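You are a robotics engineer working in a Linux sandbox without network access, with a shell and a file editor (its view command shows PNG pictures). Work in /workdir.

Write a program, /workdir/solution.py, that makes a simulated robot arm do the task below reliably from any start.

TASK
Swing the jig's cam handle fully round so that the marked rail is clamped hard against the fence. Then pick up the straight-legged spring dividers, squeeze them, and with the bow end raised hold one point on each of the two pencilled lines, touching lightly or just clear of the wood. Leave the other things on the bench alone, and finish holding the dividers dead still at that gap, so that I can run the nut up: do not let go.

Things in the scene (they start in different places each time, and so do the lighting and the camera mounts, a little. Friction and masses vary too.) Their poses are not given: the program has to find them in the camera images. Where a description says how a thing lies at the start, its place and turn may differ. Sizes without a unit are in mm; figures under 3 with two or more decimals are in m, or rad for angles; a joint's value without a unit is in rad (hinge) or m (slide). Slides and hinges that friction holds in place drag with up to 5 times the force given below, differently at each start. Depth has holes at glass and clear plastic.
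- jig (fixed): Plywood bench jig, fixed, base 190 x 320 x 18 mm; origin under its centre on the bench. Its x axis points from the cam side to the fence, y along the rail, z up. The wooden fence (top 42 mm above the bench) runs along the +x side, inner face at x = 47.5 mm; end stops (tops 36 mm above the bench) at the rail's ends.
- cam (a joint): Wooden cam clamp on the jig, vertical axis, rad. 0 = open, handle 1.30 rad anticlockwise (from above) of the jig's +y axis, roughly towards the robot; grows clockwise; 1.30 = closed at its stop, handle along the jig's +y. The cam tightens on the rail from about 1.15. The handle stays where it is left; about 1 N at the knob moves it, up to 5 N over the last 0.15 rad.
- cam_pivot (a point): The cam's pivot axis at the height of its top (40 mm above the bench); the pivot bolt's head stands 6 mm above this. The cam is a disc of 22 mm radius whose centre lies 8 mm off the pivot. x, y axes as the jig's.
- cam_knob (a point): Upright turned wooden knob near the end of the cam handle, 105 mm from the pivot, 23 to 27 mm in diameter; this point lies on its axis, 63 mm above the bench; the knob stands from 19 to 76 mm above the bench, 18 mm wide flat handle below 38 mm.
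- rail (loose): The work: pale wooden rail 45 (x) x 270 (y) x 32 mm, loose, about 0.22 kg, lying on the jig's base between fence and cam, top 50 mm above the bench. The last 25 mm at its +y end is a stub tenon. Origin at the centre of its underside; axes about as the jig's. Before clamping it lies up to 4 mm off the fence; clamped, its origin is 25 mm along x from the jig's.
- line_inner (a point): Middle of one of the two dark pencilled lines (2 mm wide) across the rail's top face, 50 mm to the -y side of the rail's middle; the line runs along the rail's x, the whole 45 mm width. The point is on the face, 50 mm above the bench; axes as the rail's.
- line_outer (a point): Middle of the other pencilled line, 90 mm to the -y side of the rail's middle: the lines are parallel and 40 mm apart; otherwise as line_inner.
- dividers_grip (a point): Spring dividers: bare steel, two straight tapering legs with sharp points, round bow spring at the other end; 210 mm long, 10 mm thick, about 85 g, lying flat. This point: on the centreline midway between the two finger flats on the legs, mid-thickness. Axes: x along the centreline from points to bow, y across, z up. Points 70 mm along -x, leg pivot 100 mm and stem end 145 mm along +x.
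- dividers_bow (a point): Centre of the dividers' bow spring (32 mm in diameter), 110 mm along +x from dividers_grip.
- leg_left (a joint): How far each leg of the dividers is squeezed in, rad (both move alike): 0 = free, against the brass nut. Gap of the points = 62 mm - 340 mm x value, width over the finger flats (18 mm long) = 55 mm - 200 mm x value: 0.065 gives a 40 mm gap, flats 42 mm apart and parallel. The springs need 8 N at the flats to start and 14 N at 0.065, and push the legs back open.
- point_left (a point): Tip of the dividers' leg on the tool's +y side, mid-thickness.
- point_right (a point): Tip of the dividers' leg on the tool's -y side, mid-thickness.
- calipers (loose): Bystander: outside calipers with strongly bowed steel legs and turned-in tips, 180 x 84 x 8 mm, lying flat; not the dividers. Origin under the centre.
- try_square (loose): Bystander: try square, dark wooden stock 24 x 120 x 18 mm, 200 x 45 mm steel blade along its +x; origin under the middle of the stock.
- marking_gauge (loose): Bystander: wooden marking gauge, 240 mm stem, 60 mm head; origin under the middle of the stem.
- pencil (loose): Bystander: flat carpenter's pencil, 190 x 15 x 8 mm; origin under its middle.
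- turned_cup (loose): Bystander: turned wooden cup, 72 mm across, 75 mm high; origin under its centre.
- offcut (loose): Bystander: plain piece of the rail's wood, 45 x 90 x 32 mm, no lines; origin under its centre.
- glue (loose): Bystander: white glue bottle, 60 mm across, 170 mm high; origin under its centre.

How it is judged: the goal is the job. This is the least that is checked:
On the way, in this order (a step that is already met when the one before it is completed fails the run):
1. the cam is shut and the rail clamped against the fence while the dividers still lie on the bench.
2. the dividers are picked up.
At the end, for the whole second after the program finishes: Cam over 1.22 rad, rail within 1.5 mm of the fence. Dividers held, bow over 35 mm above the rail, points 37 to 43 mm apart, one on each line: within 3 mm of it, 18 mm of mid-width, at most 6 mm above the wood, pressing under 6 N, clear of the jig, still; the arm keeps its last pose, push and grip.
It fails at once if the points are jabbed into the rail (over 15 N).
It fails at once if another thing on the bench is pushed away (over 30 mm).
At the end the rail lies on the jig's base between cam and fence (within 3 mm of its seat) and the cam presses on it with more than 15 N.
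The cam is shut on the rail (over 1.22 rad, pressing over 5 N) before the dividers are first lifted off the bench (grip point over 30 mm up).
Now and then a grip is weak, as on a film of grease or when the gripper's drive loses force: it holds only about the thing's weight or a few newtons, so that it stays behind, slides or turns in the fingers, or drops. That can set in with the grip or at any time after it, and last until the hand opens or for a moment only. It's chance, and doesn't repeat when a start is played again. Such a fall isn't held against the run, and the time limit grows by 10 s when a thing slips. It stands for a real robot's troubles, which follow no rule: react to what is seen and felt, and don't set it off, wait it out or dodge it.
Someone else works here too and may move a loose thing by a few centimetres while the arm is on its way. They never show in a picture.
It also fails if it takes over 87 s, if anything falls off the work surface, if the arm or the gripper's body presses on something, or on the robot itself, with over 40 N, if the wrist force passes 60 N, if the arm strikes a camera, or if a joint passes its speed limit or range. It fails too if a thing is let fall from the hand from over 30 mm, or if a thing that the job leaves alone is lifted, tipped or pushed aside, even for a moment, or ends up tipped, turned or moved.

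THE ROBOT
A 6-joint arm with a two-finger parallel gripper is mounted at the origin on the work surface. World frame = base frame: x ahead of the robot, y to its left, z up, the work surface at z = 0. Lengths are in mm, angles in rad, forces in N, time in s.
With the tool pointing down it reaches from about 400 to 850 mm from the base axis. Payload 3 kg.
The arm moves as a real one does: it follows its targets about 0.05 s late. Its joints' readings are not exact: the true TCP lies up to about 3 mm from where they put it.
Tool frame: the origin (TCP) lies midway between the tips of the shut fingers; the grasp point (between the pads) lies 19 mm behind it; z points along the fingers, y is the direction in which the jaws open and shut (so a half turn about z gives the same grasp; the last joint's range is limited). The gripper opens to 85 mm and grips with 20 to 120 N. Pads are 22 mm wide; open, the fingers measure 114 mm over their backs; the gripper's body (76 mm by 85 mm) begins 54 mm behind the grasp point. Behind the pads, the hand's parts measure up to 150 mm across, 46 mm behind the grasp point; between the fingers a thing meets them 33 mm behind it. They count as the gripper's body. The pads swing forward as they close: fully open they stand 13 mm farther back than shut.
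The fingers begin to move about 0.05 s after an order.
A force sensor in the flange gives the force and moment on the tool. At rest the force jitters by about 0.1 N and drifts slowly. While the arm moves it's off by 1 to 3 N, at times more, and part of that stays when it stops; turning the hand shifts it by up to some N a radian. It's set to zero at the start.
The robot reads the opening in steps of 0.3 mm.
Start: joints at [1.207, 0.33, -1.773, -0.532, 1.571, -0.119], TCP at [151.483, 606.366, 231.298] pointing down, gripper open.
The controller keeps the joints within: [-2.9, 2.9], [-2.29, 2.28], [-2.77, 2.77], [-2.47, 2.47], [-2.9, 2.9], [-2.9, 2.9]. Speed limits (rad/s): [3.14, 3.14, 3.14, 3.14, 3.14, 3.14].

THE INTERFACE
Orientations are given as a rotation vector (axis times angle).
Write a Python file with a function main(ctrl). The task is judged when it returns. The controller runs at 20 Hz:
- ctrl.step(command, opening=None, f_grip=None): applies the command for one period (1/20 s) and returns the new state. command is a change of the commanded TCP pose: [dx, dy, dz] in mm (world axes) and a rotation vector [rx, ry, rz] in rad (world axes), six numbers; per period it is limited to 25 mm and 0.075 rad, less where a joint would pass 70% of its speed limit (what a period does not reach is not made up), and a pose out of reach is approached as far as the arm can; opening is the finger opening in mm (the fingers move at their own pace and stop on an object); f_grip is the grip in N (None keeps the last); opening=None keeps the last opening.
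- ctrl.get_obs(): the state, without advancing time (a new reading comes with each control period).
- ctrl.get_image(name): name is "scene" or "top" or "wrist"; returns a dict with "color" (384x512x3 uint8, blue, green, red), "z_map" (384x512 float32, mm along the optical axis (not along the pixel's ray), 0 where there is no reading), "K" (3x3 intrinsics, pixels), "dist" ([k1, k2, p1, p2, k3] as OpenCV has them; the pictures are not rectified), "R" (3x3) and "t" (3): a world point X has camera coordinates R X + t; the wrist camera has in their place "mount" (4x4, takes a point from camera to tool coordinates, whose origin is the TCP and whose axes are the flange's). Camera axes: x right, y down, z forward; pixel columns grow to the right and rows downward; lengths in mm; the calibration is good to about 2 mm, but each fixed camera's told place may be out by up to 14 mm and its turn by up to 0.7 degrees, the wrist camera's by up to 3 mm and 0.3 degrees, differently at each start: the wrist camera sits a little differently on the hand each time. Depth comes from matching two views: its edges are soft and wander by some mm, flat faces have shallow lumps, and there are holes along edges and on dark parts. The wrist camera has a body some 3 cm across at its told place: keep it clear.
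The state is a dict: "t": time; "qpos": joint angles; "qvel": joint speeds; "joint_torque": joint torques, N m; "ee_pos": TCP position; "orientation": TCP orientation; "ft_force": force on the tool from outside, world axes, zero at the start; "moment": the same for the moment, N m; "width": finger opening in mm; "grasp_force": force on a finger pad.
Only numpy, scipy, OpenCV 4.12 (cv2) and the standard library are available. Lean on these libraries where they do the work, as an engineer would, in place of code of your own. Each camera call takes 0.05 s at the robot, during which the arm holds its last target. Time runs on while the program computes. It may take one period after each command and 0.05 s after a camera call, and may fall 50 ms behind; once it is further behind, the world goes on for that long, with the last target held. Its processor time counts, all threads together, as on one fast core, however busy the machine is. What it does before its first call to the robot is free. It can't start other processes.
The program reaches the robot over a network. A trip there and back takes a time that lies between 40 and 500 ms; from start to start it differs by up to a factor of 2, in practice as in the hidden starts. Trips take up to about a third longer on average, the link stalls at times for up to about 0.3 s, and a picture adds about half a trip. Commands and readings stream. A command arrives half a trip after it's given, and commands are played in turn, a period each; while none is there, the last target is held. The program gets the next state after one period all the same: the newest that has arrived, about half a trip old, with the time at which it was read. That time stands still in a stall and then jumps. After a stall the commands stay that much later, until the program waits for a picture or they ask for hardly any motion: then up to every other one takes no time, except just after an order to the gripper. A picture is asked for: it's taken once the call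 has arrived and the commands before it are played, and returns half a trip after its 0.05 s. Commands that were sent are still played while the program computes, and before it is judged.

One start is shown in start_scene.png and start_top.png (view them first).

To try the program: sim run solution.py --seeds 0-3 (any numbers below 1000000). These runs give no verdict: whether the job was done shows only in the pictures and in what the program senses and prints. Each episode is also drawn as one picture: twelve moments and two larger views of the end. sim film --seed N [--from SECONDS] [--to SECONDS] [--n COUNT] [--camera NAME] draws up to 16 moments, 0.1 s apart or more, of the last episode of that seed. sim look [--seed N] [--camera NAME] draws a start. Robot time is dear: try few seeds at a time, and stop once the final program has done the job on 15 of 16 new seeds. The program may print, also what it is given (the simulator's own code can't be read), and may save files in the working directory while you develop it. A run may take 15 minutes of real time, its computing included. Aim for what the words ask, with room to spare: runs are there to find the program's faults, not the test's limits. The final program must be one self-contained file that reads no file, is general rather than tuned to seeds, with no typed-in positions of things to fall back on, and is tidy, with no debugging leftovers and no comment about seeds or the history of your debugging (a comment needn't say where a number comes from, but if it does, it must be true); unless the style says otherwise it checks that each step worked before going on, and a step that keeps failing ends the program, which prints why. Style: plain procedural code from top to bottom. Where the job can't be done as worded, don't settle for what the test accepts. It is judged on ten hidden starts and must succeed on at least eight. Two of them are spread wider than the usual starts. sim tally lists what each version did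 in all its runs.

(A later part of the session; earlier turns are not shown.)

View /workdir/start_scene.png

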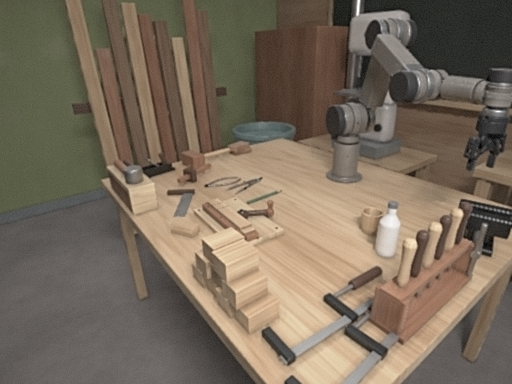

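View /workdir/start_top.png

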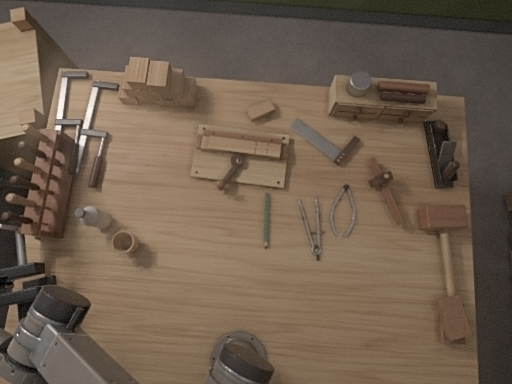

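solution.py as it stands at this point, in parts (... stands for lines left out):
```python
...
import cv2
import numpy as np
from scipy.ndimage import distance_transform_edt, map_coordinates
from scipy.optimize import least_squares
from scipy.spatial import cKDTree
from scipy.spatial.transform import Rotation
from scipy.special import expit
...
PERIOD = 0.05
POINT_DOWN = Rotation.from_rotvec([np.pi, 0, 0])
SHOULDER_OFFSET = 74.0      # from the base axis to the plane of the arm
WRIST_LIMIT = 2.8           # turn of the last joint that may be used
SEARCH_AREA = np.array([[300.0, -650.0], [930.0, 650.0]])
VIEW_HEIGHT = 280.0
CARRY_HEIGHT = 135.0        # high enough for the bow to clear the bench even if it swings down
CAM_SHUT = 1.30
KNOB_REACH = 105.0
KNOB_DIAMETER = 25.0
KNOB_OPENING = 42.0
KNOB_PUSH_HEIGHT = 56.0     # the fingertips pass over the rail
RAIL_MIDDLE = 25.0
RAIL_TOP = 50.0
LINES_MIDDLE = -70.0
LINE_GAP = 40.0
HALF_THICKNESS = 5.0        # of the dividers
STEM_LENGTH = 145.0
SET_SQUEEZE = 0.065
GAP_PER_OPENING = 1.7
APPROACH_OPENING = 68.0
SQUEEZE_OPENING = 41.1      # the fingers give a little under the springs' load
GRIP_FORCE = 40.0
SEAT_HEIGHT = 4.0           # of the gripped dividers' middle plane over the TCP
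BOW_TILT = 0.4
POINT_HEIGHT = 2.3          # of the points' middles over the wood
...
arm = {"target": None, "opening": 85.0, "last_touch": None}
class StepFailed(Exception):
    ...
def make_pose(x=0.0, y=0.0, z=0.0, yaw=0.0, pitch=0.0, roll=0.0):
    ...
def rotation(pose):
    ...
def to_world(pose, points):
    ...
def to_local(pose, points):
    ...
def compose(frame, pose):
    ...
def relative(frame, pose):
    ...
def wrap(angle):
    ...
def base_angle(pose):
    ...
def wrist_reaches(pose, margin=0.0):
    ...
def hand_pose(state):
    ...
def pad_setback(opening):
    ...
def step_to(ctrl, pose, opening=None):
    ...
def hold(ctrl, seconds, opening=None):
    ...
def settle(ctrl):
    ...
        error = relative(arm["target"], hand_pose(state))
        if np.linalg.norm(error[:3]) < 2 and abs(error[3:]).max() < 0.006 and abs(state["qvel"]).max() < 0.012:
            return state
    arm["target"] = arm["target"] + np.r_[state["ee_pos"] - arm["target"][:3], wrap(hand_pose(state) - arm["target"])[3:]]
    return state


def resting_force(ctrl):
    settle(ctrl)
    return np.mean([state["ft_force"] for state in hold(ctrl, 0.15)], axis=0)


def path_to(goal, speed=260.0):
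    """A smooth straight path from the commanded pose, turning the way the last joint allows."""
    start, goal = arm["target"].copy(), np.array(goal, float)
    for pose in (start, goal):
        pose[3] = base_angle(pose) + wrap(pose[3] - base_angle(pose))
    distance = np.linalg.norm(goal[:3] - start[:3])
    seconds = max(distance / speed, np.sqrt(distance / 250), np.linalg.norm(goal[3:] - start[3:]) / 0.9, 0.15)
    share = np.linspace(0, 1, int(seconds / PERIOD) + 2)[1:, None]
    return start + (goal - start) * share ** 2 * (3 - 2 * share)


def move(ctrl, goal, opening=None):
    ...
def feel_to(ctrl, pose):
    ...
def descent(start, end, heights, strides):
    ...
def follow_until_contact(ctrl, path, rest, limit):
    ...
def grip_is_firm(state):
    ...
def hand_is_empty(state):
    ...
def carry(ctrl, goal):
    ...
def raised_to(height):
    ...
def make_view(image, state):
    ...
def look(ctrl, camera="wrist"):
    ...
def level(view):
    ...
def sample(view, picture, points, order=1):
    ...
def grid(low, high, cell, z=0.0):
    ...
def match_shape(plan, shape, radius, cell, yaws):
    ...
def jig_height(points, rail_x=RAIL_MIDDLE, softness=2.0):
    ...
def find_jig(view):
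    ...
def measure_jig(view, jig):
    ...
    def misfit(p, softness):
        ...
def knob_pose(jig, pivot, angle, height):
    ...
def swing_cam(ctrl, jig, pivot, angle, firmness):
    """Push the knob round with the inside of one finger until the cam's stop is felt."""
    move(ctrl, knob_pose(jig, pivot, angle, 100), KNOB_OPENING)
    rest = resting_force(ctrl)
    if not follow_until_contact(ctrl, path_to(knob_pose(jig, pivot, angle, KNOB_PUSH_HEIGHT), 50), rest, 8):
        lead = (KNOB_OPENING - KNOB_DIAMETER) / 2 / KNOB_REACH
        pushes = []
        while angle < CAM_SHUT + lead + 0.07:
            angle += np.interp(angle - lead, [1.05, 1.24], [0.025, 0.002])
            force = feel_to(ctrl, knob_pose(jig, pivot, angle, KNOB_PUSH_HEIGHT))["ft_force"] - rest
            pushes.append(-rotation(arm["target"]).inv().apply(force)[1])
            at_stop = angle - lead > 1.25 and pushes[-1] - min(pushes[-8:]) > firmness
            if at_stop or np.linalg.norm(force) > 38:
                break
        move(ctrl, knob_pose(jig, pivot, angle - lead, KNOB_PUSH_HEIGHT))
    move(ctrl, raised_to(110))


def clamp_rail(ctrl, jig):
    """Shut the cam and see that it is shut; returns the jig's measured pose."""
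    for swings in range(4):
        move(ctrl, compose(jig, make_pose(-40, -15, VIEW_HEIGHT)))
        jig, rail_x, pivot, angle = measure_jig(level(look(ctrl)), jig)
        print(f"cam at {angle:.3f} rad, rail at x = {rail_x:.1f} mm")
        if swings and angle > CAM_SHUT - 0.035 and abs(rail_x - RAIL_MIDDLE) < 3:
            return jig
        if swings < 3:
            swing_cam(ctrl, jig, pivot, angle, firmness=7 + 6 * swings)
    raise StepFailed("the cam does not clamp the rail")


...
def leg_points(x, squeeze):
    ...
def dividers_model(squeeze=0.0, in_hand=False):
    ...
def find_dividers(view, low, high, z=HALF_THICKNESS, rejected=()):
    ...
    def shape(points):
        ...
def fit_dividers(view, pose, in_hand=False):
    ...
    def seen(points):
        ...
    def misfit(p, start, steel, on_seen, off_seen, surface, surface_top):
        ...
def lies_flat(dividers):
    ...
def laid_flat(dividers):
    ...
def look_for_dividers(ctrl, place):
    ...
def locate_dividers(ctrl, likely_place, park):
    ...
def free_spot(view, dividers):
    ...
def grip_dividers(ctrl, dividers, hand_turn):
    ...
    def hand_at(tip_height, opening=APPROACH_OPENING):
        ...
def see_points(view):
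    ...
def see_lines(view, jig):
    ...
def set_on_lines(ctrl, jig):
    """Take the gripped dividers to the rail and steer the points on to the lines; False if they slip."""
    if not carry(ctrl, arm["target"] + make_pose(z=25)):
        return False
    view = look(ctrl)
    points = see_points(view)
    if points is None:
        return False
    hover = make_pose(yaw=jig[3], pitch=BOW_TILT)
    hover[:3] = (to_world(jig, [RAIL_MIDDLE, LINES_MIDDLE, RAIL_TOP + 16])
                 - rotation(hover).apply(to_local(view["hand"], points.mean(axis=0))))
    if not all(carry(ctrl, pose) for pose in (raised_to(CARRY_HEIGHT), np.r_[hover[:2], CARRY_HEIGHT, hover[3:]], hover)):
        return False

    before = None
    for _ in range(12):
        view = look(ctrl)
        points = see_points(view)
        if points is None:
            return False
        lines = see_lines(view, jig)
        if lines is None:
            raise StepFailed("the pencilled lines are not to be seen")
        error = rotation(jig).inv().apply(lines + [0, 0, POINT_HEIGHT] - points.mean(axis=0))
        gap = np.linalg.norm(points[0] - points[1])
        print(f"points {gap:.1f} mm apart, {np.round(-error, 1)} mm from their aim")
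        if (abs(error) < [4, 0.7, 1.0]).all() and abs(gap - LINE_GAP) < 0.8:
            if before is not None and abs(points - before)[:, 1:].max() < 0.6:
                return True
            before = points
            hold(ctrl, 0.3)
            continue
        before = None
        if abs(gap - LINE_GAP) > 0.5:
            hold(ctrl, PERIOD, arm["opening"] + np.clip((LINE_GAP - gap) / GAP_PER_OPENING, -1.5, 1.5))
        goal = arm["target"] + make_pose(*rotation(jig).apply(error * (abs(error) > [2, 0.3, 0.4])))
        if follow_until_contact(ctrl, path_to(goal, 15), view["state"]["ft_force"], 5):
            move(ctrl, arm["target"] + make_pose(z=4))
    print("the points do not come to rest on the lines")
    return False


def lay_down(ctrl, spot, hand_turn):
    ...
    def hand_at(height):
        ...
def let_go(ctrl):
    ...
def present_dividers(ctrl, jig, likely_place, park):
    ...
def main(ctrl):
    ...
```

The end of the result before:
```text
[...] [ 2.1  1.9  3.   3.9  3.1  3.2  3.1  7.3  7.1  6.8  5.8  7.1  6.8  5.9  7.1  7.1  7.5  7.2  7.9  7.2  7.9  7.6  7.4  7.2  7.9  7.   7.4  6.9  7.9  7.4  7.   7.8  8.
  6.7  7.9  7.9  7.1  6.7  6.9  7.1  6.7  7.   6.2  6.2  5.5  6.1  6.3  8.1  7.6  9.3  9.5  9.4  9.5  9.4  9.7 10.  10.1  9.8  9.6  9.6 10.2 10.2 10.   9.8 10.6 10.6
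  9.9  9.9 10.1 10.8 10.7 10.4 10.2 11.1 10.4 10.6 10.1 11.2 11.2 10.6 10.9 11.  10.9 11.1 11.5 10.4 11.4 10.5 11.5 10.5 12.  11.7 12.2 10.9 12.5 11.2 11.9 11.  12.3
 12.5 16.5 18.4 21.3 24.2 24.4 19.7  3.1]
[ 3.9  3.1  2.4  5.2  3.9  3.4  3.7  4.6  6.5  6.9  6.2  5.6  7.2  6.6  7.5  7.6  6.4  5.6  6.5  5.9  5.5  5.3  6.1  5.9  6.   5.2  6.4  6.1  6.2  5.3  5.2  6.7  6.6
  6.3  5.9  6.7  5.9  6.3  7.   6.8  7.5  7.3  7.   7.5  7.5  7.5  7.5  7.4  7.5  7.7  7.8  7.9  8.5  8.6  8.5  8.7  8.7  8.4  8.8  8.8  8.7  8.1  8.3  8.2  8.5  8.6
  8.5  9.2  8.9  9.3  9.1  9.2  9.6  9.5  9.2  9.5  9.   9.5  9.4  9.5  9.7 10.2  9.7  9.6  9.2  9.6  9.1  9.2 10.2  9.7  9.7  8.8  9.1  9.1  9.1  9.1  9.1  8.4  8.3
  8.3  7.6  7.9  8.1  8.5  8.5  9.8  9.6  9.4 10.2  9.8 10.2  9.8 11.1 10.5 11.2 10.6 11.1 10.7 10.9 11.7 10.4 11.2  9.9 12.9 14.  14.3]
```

```bash
cd /workdir; cat > dev/t4.py <<'E'
import sys; sys.path.insert(0,'.')
import pickle,glob
from solution import *
np.set_printoptions(precision=2,suppress=True,linewidth=170)
for f in sorted(glob.glob('data/run_216*')):
    log,imgs=pickle.load(open(f,'rb'))
    V=abs(np.array([l[2]['qvel'] for l in log]));Q=np.array([l[2]['qpos'] for l in log]); i=V.max(1).argmax()
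    print(f,V.max(0)/3.14,round(log[i][2]['t'],1),log[i][3],Q.min(0),Q.max(0))
E
python3 dev/t4.py
```

```text
data/run_21605040.pkl [0.22 0.17 0.21 0.34 0.11 0.53] 29.3 [586.44  61.79 135.     0.36   0.25   0.  ] [-0.38  0.06 -2.16 -1.19  1.48 -1.23] [ 1.21  0.88 -1.58 -0.12  1.61  2.06]
data/run_21605464.pkl [0.25 0.27 0.21 0.37 0.11 0.62] 17.4 [474.89 -33.4  280.     0.95   0.     0.  ] [-0.55 -0.15 -2.4  -1.57  1.42 -2.31] [ 1.21  0.77 -1.64 -0.27  1.66  2.27]
data/run_21606015.pkl [0.25 0.22 0.26 0.36 0.09 0.56] 17.5 [ 544.52 -172.28  280.      1.12    0.      0.  ] [-0.68 -0.13 -2.33 -1.37  1.36 -2.69] [ 1.21  0.79 -1.58 -0.13  1.57  1.8 ]
data/run_21610220.pkl [0.23 0.25 0.37 0.57 0.06 0.46] 45.4 [578.85 124.34 128.84  -0.1    0.04   0.  ] [-0.63  0.03 -2.29 -1.48  1.57 -0.12] [ 1.21  0.79 -1.55 -0.12  1.76  2.31]
data/run_21610242.pkl [0.25 0.22 0.18 0.34 0.06 0.46] 14.6 [504.51 259.8  218.83  -0.73   0.     0.  ] [-0.63 -0.11 -2.27 -1.3   1.55 -0.43] [ 1.21  0.82 -1.64 -0.25  1.67  2.3 ]
data/run_21614128.pkl [0.25 0.24 0.35 0.56 0.04 0.48] 46.5 [496.23  96.31 122.78   0.11   0.09   0.  ] [-0.71 -0.1  -2.48 -1.4   1.55 -0.12] [ 1.21  0.8  -1.64 -0.22  1.63  1.94]
```

```bash
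cd /workdir; python3 - <<'E'
s=open('solution.py').read()
def rep(a,b):
    global s
    assert s.count(a)==1,a
    s=s.replace(a,b)
rep('''    seconds = max(distance / speed, np.sqrt(distance / 250), np.linalg.norm(goal[3:] - start[3:]) / 0.9, 0.15)
''','''    yaw, pitch, roll = goal[3:] - start[3:]
    wrist_turn = yaw - base_angle(goal) + base_angle(start)
    seconds = max(distance / speed, np.sqrt(distance / 250), np.linalg.norm([yaw, pitch, roll]) / 0.93,
                  abs(wrist_turn) / 1.15, np.hypot(pitch, roll) / 0.45, 0.15)
''')
rep('''def resting_force(''','''def wait_until_still(ctrl, seconds):
    """The joints stick and slip after a small move: wait until the hand has not stirred for this long."""
    states = hold(ctrl, seconds + 0.2)
    for _ in range(30):
        recent = [state["ee_pos"] for state in states if state["t"] > states[-1]["t"] - seconds]
        if np.ptp(recent, axis=0).max() < 0.2 or not grip_is_firm(states[-1]):
            return
        states += hold(ctrl, PERIOD)


def resting_force(''')
rep('while angle < CAM_SHUT + lead + 0.07:','while angle < CAM_SHUT + lead + 0.15:')
rep('[1.05, 1.24], [0.025, 0.002]','[1.08, 1.27], [0.025, 0.002]')
rep('CAM_SHUT - 0.035','CAM_SHUT - 0.03')
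a=s.index('    before = None\n    for _ in range(12)'); b=s.index('    print("the points do not come to rest')
s=s[:a]+'''    for attempt in range(10):
        held_before = to_local(view["hand"], points.mean(axis=0))
        view = look(ctrl)
        points = see_points(view)
        if points is None:
            return False
        lines = see_lines(view, jig)
        if lines is None:
            raise StepFailed("the pencilled lines are not to be seen")
        error = rotation(jig).inv().apply(lines + [0, 0, POINT_HEIGHT] - points.mean(axis=0))
        gap = np.linalg.norm(points[0] - points[1])
        creep = np.linalg.norm(to_local(view["hand"], points.mean(axis=0)) - held_before)
        print(f"points {gap:.1f} mm apart, {np.round(-error, 1)} mm from their aim")
        tolerance = [5, 1.0 if attempt < 3 else 1.5, 1.5]
        if (abs(error) < tolerance).all() and abs(gap - LINE_GAP) < 1 and creep < 1.3:
            if all(map(grip_is_firm, hold(ctrl, 0.15))):
                return True
        if abs(gap - LINE_GAP) > 0.4:
            hold(ctrl, PERIOD, arm["opening"] + np.clip((LINE_GAP - gap) / GAP_PER_OPENING, -1.5, 1.5))
        goal = np.r_[view["hand"][:3] + rotation(jig).apply(error), hover[3:]]
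        if follow_until_contact(ctrl, path_to(goal, 15), view["state"]["ft_force"], 5):
            move(ctrl, arm["target"] + make_pose(z=4))
        wait_until_still(ctrl, 0.8)
'''+s[b:]
open('solution.py','w').write(s)
E
cat solution.py dev/rec.py > dev/try.py; sim run dev/try.py --seeds 11-18
```

```text
seed 11: ran (37.48 s, 0.67 s of it while the program computed)
  peaks (forces smoothed over 0.04 s; joint_speed as a share of its limit): {'wrist_N': 22.12, 'joint_speed': 0.56}
  printed:
    4.6 [1] cam at 0.063 rad, rail at x = 22.9 mm
    15.7 [2] cam at 1.301 rad, rail at x = 25.4 mm
    18.1 [3] dividers at [ 575.6  -247.43    4.48    0.91   -0.     -0.  ]: match 0.93, contrast 0.63
    31.7 [6] points 40.5 mm apart, [ 0.9  1.  13.2] mm from their aim
    34.1 [7] points 40.1 mm apart, [-0.6  1.1  0.8] mm from their aim
    35.9 [8] points 40.2 mm apart, [-0.7 -0.3 -0.6] mm from their aim
    36.1 [8] holding the dividers on the lines
    36.1 [8] data/run_21627725.pkl
seed 12: ran (36.27 s, 0.62 s of it while the program computed)
  peaks (forces smoothed over 0.04 s; joint_speed as a share of its limit): {'wrist_N': 21.48, 'joint_speed': 0.54}
  printed:
    4.1 [1] cam at 0.056 rad, rail at x = 24.0 mm
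    15.0 [2] cam at 1.303 rad, rail at x = 25.4 mm
    18.1 [3] dividers at [596.61 -37.84   4.46   1.95   0.    -0.01]: match 0.90, contrast 0.73
    32.3 [6] points 40.5 mm apart, [ 0.4  0.3 11.4] mm from their aim
    34.7 [7] points 40.2 mm apart, [0.1 0.6 0. ] mm from their aim
    34.9 [7] holding the dividers on the lines
    34.9 [7] data/run_21627727.pkl
seed 13: ran (64.15 s, 1.14 s of it while the program computed)
  peaks (forces smoothed over 0.04 s; joint_speed as a share of its limit): {'wrist_N': 24.44, 'joint_speed': 0.59}; upsets: ['dividers was moved 32 mm at 18.0 s']
  printed:
    3.8 [1] cam at 0.173 rad, rail at x = 23.6 mm
    14.7 [2] cam at 1.298 rad, rail at x = 25.4 mm
    17.4 [3] dividers at [ 526.41 -231.12    4.37    2.37   -0.      0.01]: match 0.92, contrast 0.67
    19.6 [4] the dividers are no longer where they were seen
    23.1 [5] dividers at [ 508.72 -257.95    4.37    2.37   -0.      0.01]: match 0.91, contrast 0.65
    32.8 [6] laying the dividers down to grip them afresh
    44.8 [7] dividers at [ 509.92 -258.04    4.11    1.77    0.01    0.01]: match 0.92, contrast 0.63
    59.5 [10] points 40.2 mm apart, [ 1.1  1.8 10.5] mm from their aim
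    62.6 [11] points 40.4 mm apart, [ 0.3  0.1 -0.1] mm from their aim
    62.7 [11] holding the dividers on the lines
    62.7 [11] data/run_21630776.pkl
seed 14: ran (37.66 s, 0.5 s of it while the program computed)
  peaks (forces smoothed over 0.04 s; joint_speed as a share of its limit): {'wrist_N': 23.75, 'joint_speed': 0.5}
  printed:
    3.9 [1] cam at 0.452 rad, rail at x = 24.5 mm
    14.2 [2] cam at 1.295 rad, rail at x = 25.5 mm
    18.0 [3] dividers at [ 501.2  -283.42    4.54   -2.82   -0.     -0.02]: match 0.87, contrast 0.64
    33.8 [6] points 40.6 mm apart, [ 1.5  0.3 11.1] mm from their aim
    36.1 [7] points 40.0 mm apart, [-0.1  0.6  0.5] mm from their aim
    36.3 [7] holding the dividers on the lines
    36.3 [7] data/run_21627915.pkl
seed 15: ran (37.08 s, 0.64 s of it while the program computed)
  peaks (forces smoothed over 0.04 s; joint_speed as a share of its limit): {'wrist_N': 26.57, 'joint_speed': 0.48}
  printed:
    4.2 [1] cam at 0.094 rad, rail at x = 24.4 mm
    15.2 [2] cam at 1.309 rad, rail at x = 25.4 mm
    18.3 [3] dividers at [ 541.62 -268.08    4.48   -2.24   -0.     -0.  ]: match 0.93, contrast 0.69
    33.2 [6] points 40.6 mm apart, [ 1.7 -0.6 10.3] mm from their aim
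    35.5 [7] points 40.0 mm apart, [0.  0.2 0.7] mm from their aim
    35.6 [7] holding the dividers on the lines
    35.6 [7] data/run_21632409.pkl
seed 16: ran (39.95 s, 0.53 s of it while the program computed)
  peaks (forces smoothed over 0.04 s; joint_speed as a share of its limit): {'wrist_N': 26.23, 'joint_speed': 0.49}; upsets: ['dividers was moved 20 mm at 17.5 s']
  printed:
    3.9 [1] cam at 0.360 rad, rail at x = 24.8 mm
    14.6 [2] cam at 1.306 rad, rail at x = 25.4 mm
    17.0 [3] dividers at [ 582.9  -232.98    4.35    0.01    0.      0.01]: match 0.93, contrast 0.65
    19.1 [4] the dividers are no longer where they were seen
    22.3 [5] dividers at [ 602.25 -237.25    4.88    0.01   -0.01   -0.  ]: match 0.94, contrast 0.67
    36.2 [8] points 40.6 mm apart, [-0.1  0.5 10.5] mm from their aim
    38.4 [9] points 40.1 mm apart, [-0.4  0.5  0.4] mm from their aim
    38.6 [9] holding the dividers on the lines
    38.6 [9] data/run_21632800.pkl
seed 17: ran (34.65 s, 0.42 s of it while the program computed)
  peaks (forces smoothed over 0.04 s; joint_speed as a share of its limit): {'wrist_N': 22.11, 'joint_speed': 0.48}
  printed:
    4.2 [1] cam at 0.252 rad, rail at x = 23.8 mm
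    14.0 [2] cam at 1.308 rad, rail at x = 25.3 mm
    16.5 [3] dividers at [ 524.05 -328.69    4.41   -1.24   -0.      0.01]: match 0.91, contrast 0.74
    30.4 [6] points 40.7 mm apart, [-1.5  1.7 12.6] mm from their aim
    33.0 [7] points 39.9 mm apart, [ 0.  -0.5 -0. ] mm from their aim
    33.2 [7] holding the dividers on the lines
    33.2 [7] data/run_21632215.pkl
seed 18: ran (62.84 s, 0.93 s of it while the program computed)
  peaks (forces smoothed over 0.04 s; joint_speed as a share of its limit): {'wrist_N': 23.27, 'joint_speed': 0.5}; upsets: ['dividers was moved 35 mm at 18.0 s']
  printed:
    3.9 [1] cam at 0.215 rad, rail at x = 22.9 mm
    15.4 [2] cam at 1.302 rad, rail at x = 25.4 mm
    17.3 [3] dividers at [539.62 -62.78   4.71   3.01  -0.    -0.  ]: match 0.90, contrast 0.76
    19.3 [4] the dividers are no longer where they were seen
    22.5 [5] dividers at [570.35 -46.4    4.27   3.     0.01  -0.  ]: match 0.91, contrast 0.77
    32.2 [6] laying the dividers down to grip them afresh
    43.9 [7] dividers at [558.15 -57.41   4.42  -2.67  -0.    -0.  ]: match 0.91, contrast 0.77
    58.9 [10] points 40.9 mm apart, [2.2 0.3 9.7] mm from their aim
    61.3 [11] points 40.1 mm apart, [-0.1  0.3  0.1] mm from their aim
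    61.5 [11] holding the dividers on the lines
    61.5 [11] data/run_21638116.pkl
seed 11 drawn, picture: /workdir/pics/film_20_11.png
seed 12 drawn, picture: /workdir/pics/film_20_12.png
seed 13 drawn, picture: /workdir/pics/film_20_13.png
seed 14 drawn, picture: /workdir/pics/film_20_14.png
seed 15 drawn, picture: /workdir/pics/film_20_15.png
seed 16 drawn, picture: /workdir/pics/film_20_16.png
seed 17 drawn, picture: /workdir/pics/film_20_17.png
seed 18 drawn, picture: /workdir/pics/film_20_18.png
8 run
```

```bash
cd /workdir; cat > dev/inj.py <<'E'

_step0=_Rec.step
_S=dict(n=0,on=None,done=False)
def _step(s,cmd,opening=None,f_grip=None):
    tg=arm['target']
    if tg is not None and arm['opening']<43 and arm['opening']!=42.0 and not _S['done']:
        if _S['on'] is None and TRIG(tg):
            _S['on']=0; print('INJECT',tg); opening=WIDTH
        elif _S['on'] is not None:
            _S['on']+=1
            if _S['on']==DUR: opening=arm['opening']; _S['done']=True
    elif _S['on'] is not None: _S['done']=True
    return _step0(s,cmd,opening,f_grip)
_Rec.step=_step
E
mk(){ (cat solution.py dev/rec.py dev/inj.py; echo "$2") > dev/$1.py; }
mk injA "TRIG=lambda p:p[4]>.39 and p[2]<80; WIDTH=60; DUR=12"
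mk injB "TRIG=lambda p:.22<p[4]; WIDTH=60; DUR=12"
mk injC "TRIG=lambda p:.1<p[4]; WIDTH=54.0; DUR=10000"
sim run dev/injA.py --seeds 12; sim run dev/injB.py --seeds 17; sim run dev/injC.py --seeds 6
```

View /workdir/pics/film_20_18.png

```text
seed 12: ran (54.07 s, 0.72 s of it while the program computed)
  peaks (forces smoothed over 0.04 s; joint_speed as a share of its limit): {'wrist_N': 24.41, 'joint_speed': 0.6}
  printed:
    4.0 [1] cam at 0.052 rad, rail at x = 24.0 mm
    15.0 [2] cam at 1.303 rad, rail at x = 25.5 mm
    18.0 [3] dividers at [596.67 -37.74   4.38   1.95  -0.    -0.  ]: match 0.90, contrast 0.75
    32.1 [6] points 40.4 mm apart, [ 0.4  0.7 11.3] mm from their aim
    32.6 [6] INJECT [552.652 190.83   79.157  -0.146   0.4     0.   ]
    34.4 [7] the dividers have slipped: pose in the hand [  5.01  -6.37 -12.87   0.01   0.11   0.07], contrast -0.01
    34.4 [7] laying the dividers down to grip them afresh
    38.3 [8] dividers at [544.1  170.3   31.54  -0.02  -0.24   0.22]: match 0.80, contrast -0.03
    38.3 [8] dividers at [544.2  192.8   37.24  -0.19  -0.24   0.02]: match 0.82, contrast 0.58
    50.1 [11] points 40.4 mm apart, [-0.2  0.5 11.2] mm from their aim
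    52.5 [12] points 40.7 mm apart, [ 0.6 -0.4  0.1] mm from their aim
    52.7 [12] holding the dividers on the lines
    52.7 [12] data/run_21647694.pkl
seed 12 drawn, picture: /workdir/pics/film_21_12.png
1 run
seed 17: ran (50.55 s, 0.86 s of it while the program computed)
  peaks (forces smoothed over 0.04 s; joint_speed as a share of its limit): {'wrist_N': 21.7, 'joint_speed': 0.48}
  printed:
    4.2 [1] cam at 0.252 rad, rail at x = 23.8 mm
    14.0 [2] cam at 1.306 rad, rail at x = 25.4 mm
    16.5 [3] dividers at [ 524.   -328.65    4.63   -1.24   -0.      0.01]: match 0.91, contrast 0.75
    28.4 [5] INJECT [562.99  -63.71  135.     -0.567   0.233   0.   ]
    28.8 [5] laying the dividers down to grip them afresh
    33.1 [6] dividers at [548.48 -47.18   6.77  -0.08   0.06   0.  ]: match 0.55, contrast 0.73
    44.7 [9] points 41.0 mm apart, [-2.3  0.2 12.6] mm from their aim
    47.0 [10] points 40.0 mm apart, [0.5 0.7 1. ] mm from their aim
    49.0 [11] points 40.1 mm apart, [-0.1  0.6 -0. ] mm from their aim
    49.1 [11] holding the dividers on the lines
    49.1 [11] data/run_21654636.pkl
seed 17 drawn, picture: /workdir/pics/film_22_17.png
1 run
seed 6: ran (56.83 s, 1.01 s of it while the program computed)
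  peaks (forces smoothed over 0.04 s; joint_speed as a share of its limit): {'wrist_N': 21.13, 'joint_speed': 0.52}
  printed:
    4.2 [1] cam at 0.229 rad, rail at x = 24.5 mm
    14.4 [2] cam at 1.299 rad, rail at x = 25.4 mm
    17.0 [3] dividers at [ 633.12 -125.86    4.34    0.86   -0.     -0.01]: match 0.91, contrast 0.65
    28.5 [5] INJECT [614.013 -48.252 135.      0.651   0.104   0.   ]
    28.9 [5] laying the dividers down to grip them afresh
    39.0 [6] dividers at [ 633.54 -126.19    4.38    0.85   -0.     -0.01]: match 0.94, contrast 0.66
    52.8 [9] points 40.4 mm apart, [-1.2 -2.4 12.1] mm from their aim
    55.2 [10] points 40.0 mm apart, [-0.5  0.3  0. ] mm from their aim
    55.4 [10] holding the dividers on the lines
    55.4 [10] data/run_21660890.pkl
seed 6 drawn, picture: /workdir/pics/film_23_6.png
1 run
```

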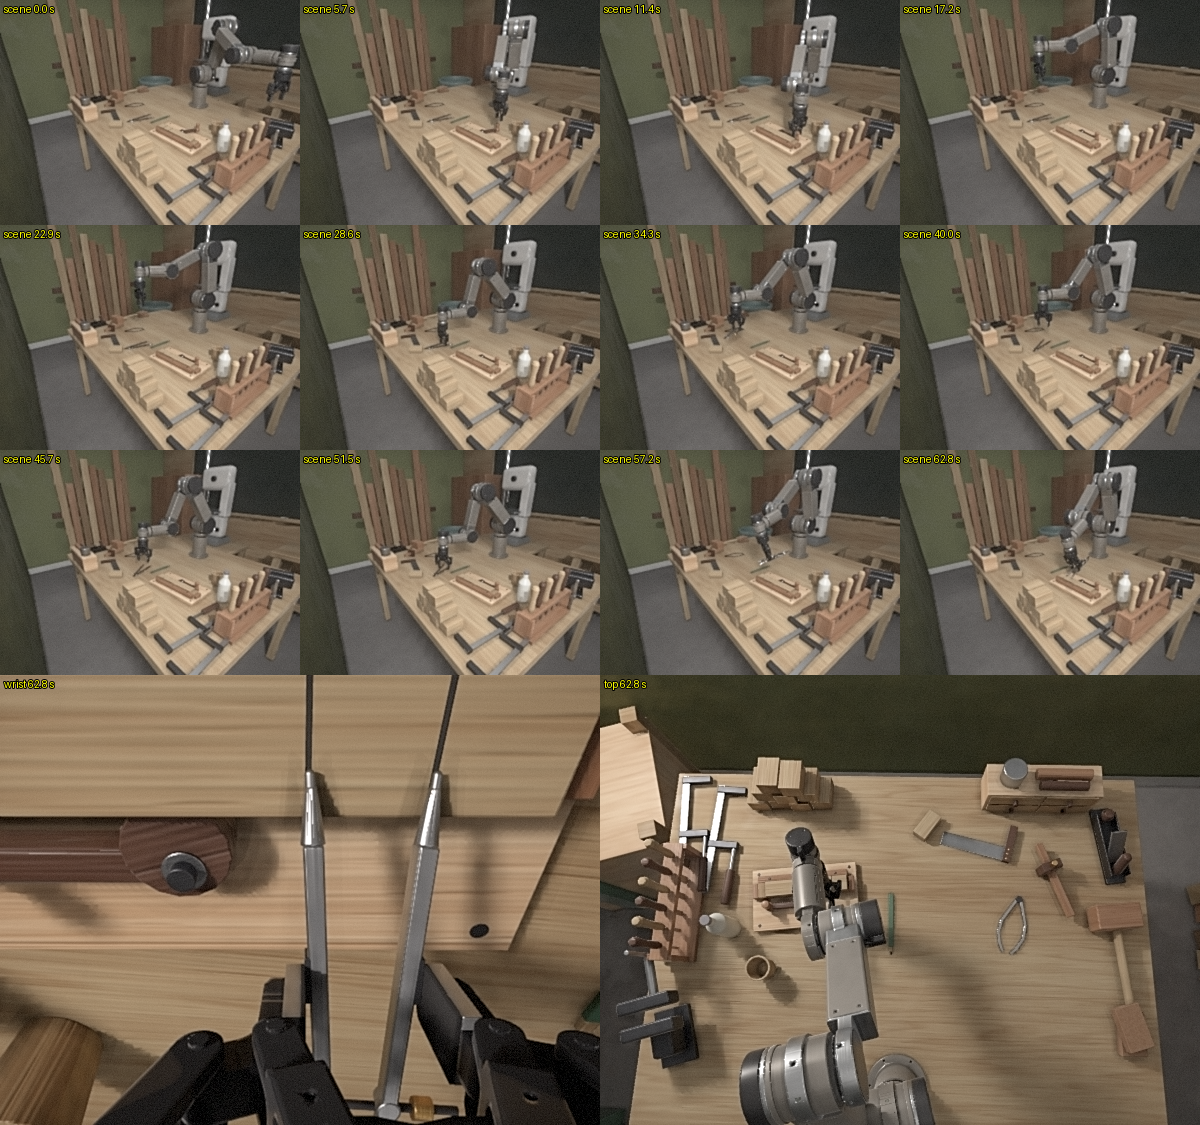

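```bash
cd /workdir; python3 - <<'E'
import pickle,cv2,numpy as np
rows=[]
for f,idx in (('21647694',(7,8,9,10)),('21654636',(6,7,8,11)),('21660890',(6,7,8,10))):
    log,imgs=pickle.load(open(f'data/run_{f}.pkl','rb')); rows.append(np.hstack([imgs[i][1]['color'] for i in idx]))
cv2.imwrite('m.png',np.vstack(rows))
o=[]
for f,p in (('21627725','20_11'),('21627727','20_12'),('21630776','20_13'),('21627915','20_14'),('21632409','20_15'),('21632800','20_16'),('21632215','20_17'),('21638116','20_18'),('21654636','22_17')):
    a=pickle.load(open(f'data/run_{f}.pkl','rb'))[1][0][1]['color']; a=cv2.cvtColor(cv2.resize(a,(600,450)),6); b=cv2.cvtColor(cv2.imread(f'pics/film_{p}.png')[675:,600:],6)
    a=(a*(np.median(b[150:350,300:450])/np.median(a[150:350,300:450]))).clip(0,255).astype(np.uint8)
    o.append(np.dstack([a,a,b])[80:380])
cv2.imwrite('m2.png',np.vstack([np.hstack(o[i:i+3]) for i in (0,3,6)]))
E
sim film --seed 6 --from 28 --to 39 --n 12
```

View /workdir/m.png

View /workdir/m2.png

```text
picture: /workdir/pics/part_0_6.png
```

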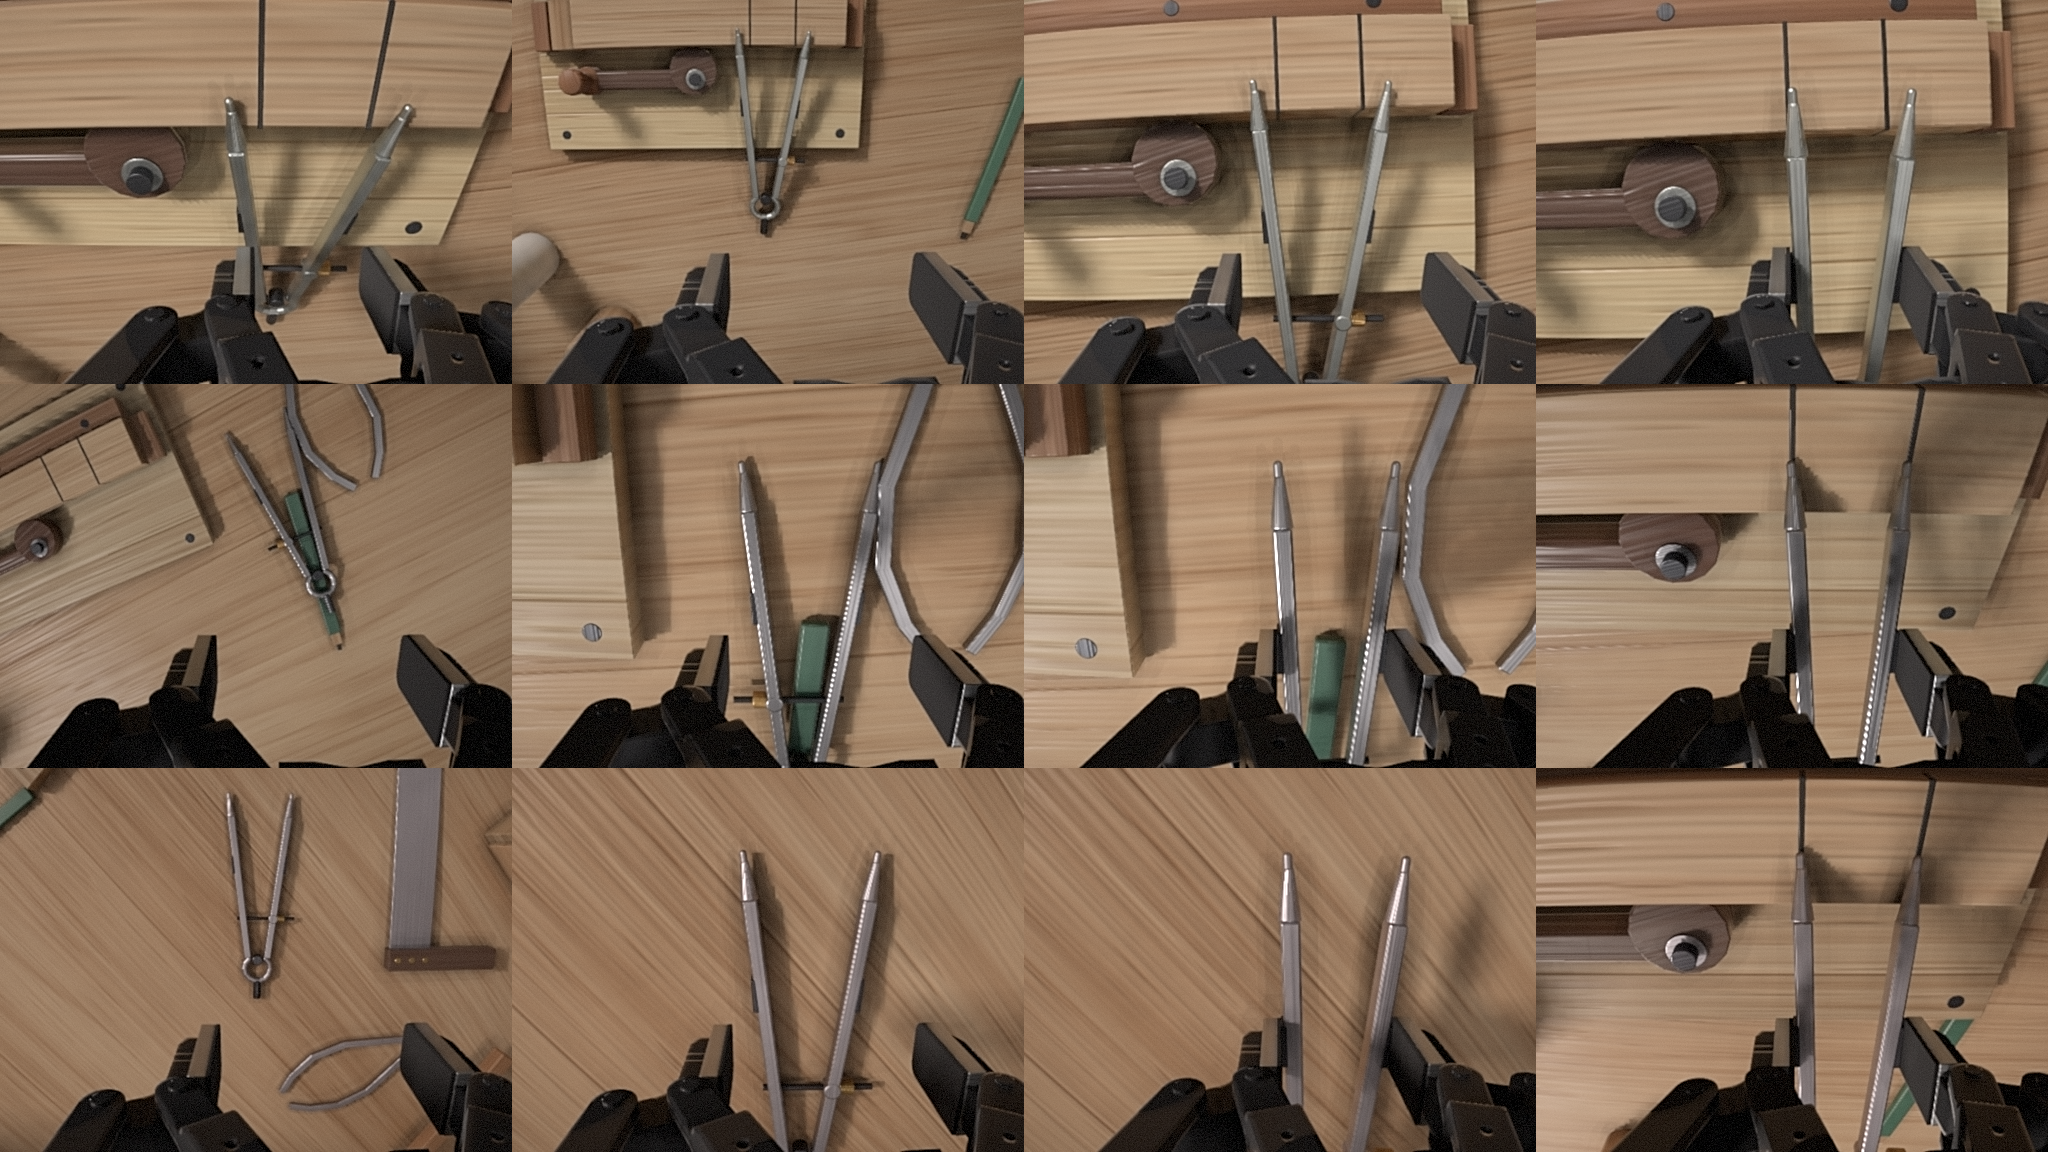

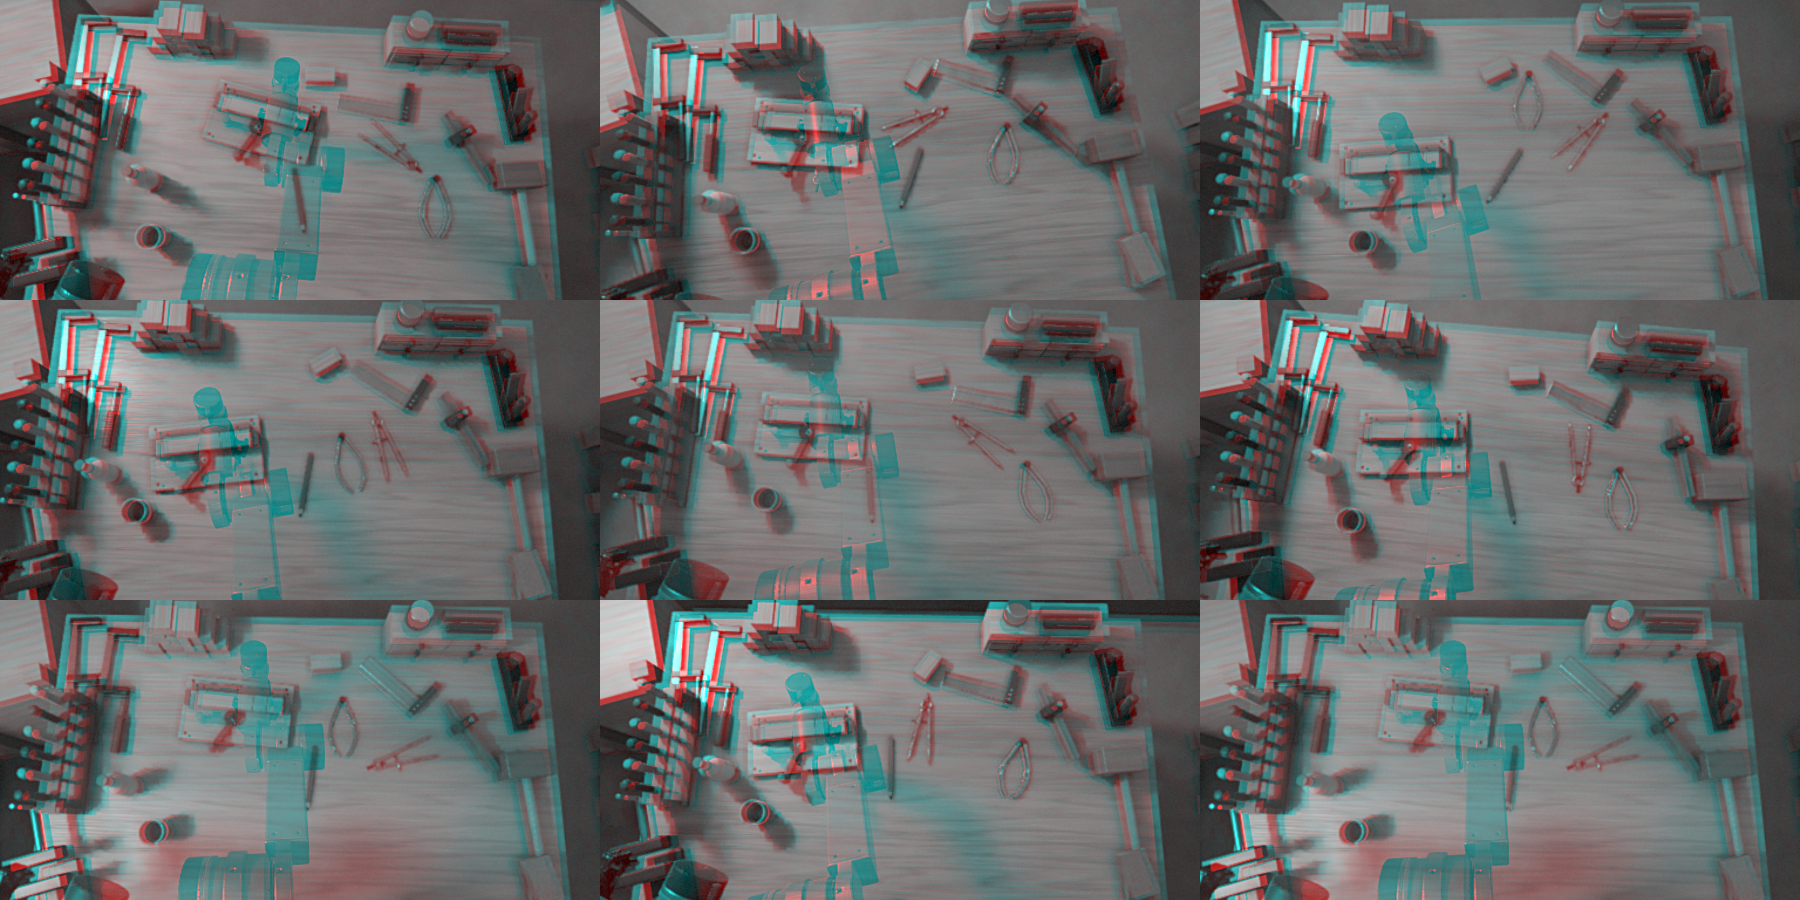

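View /workdir/pics/part_0_6.png

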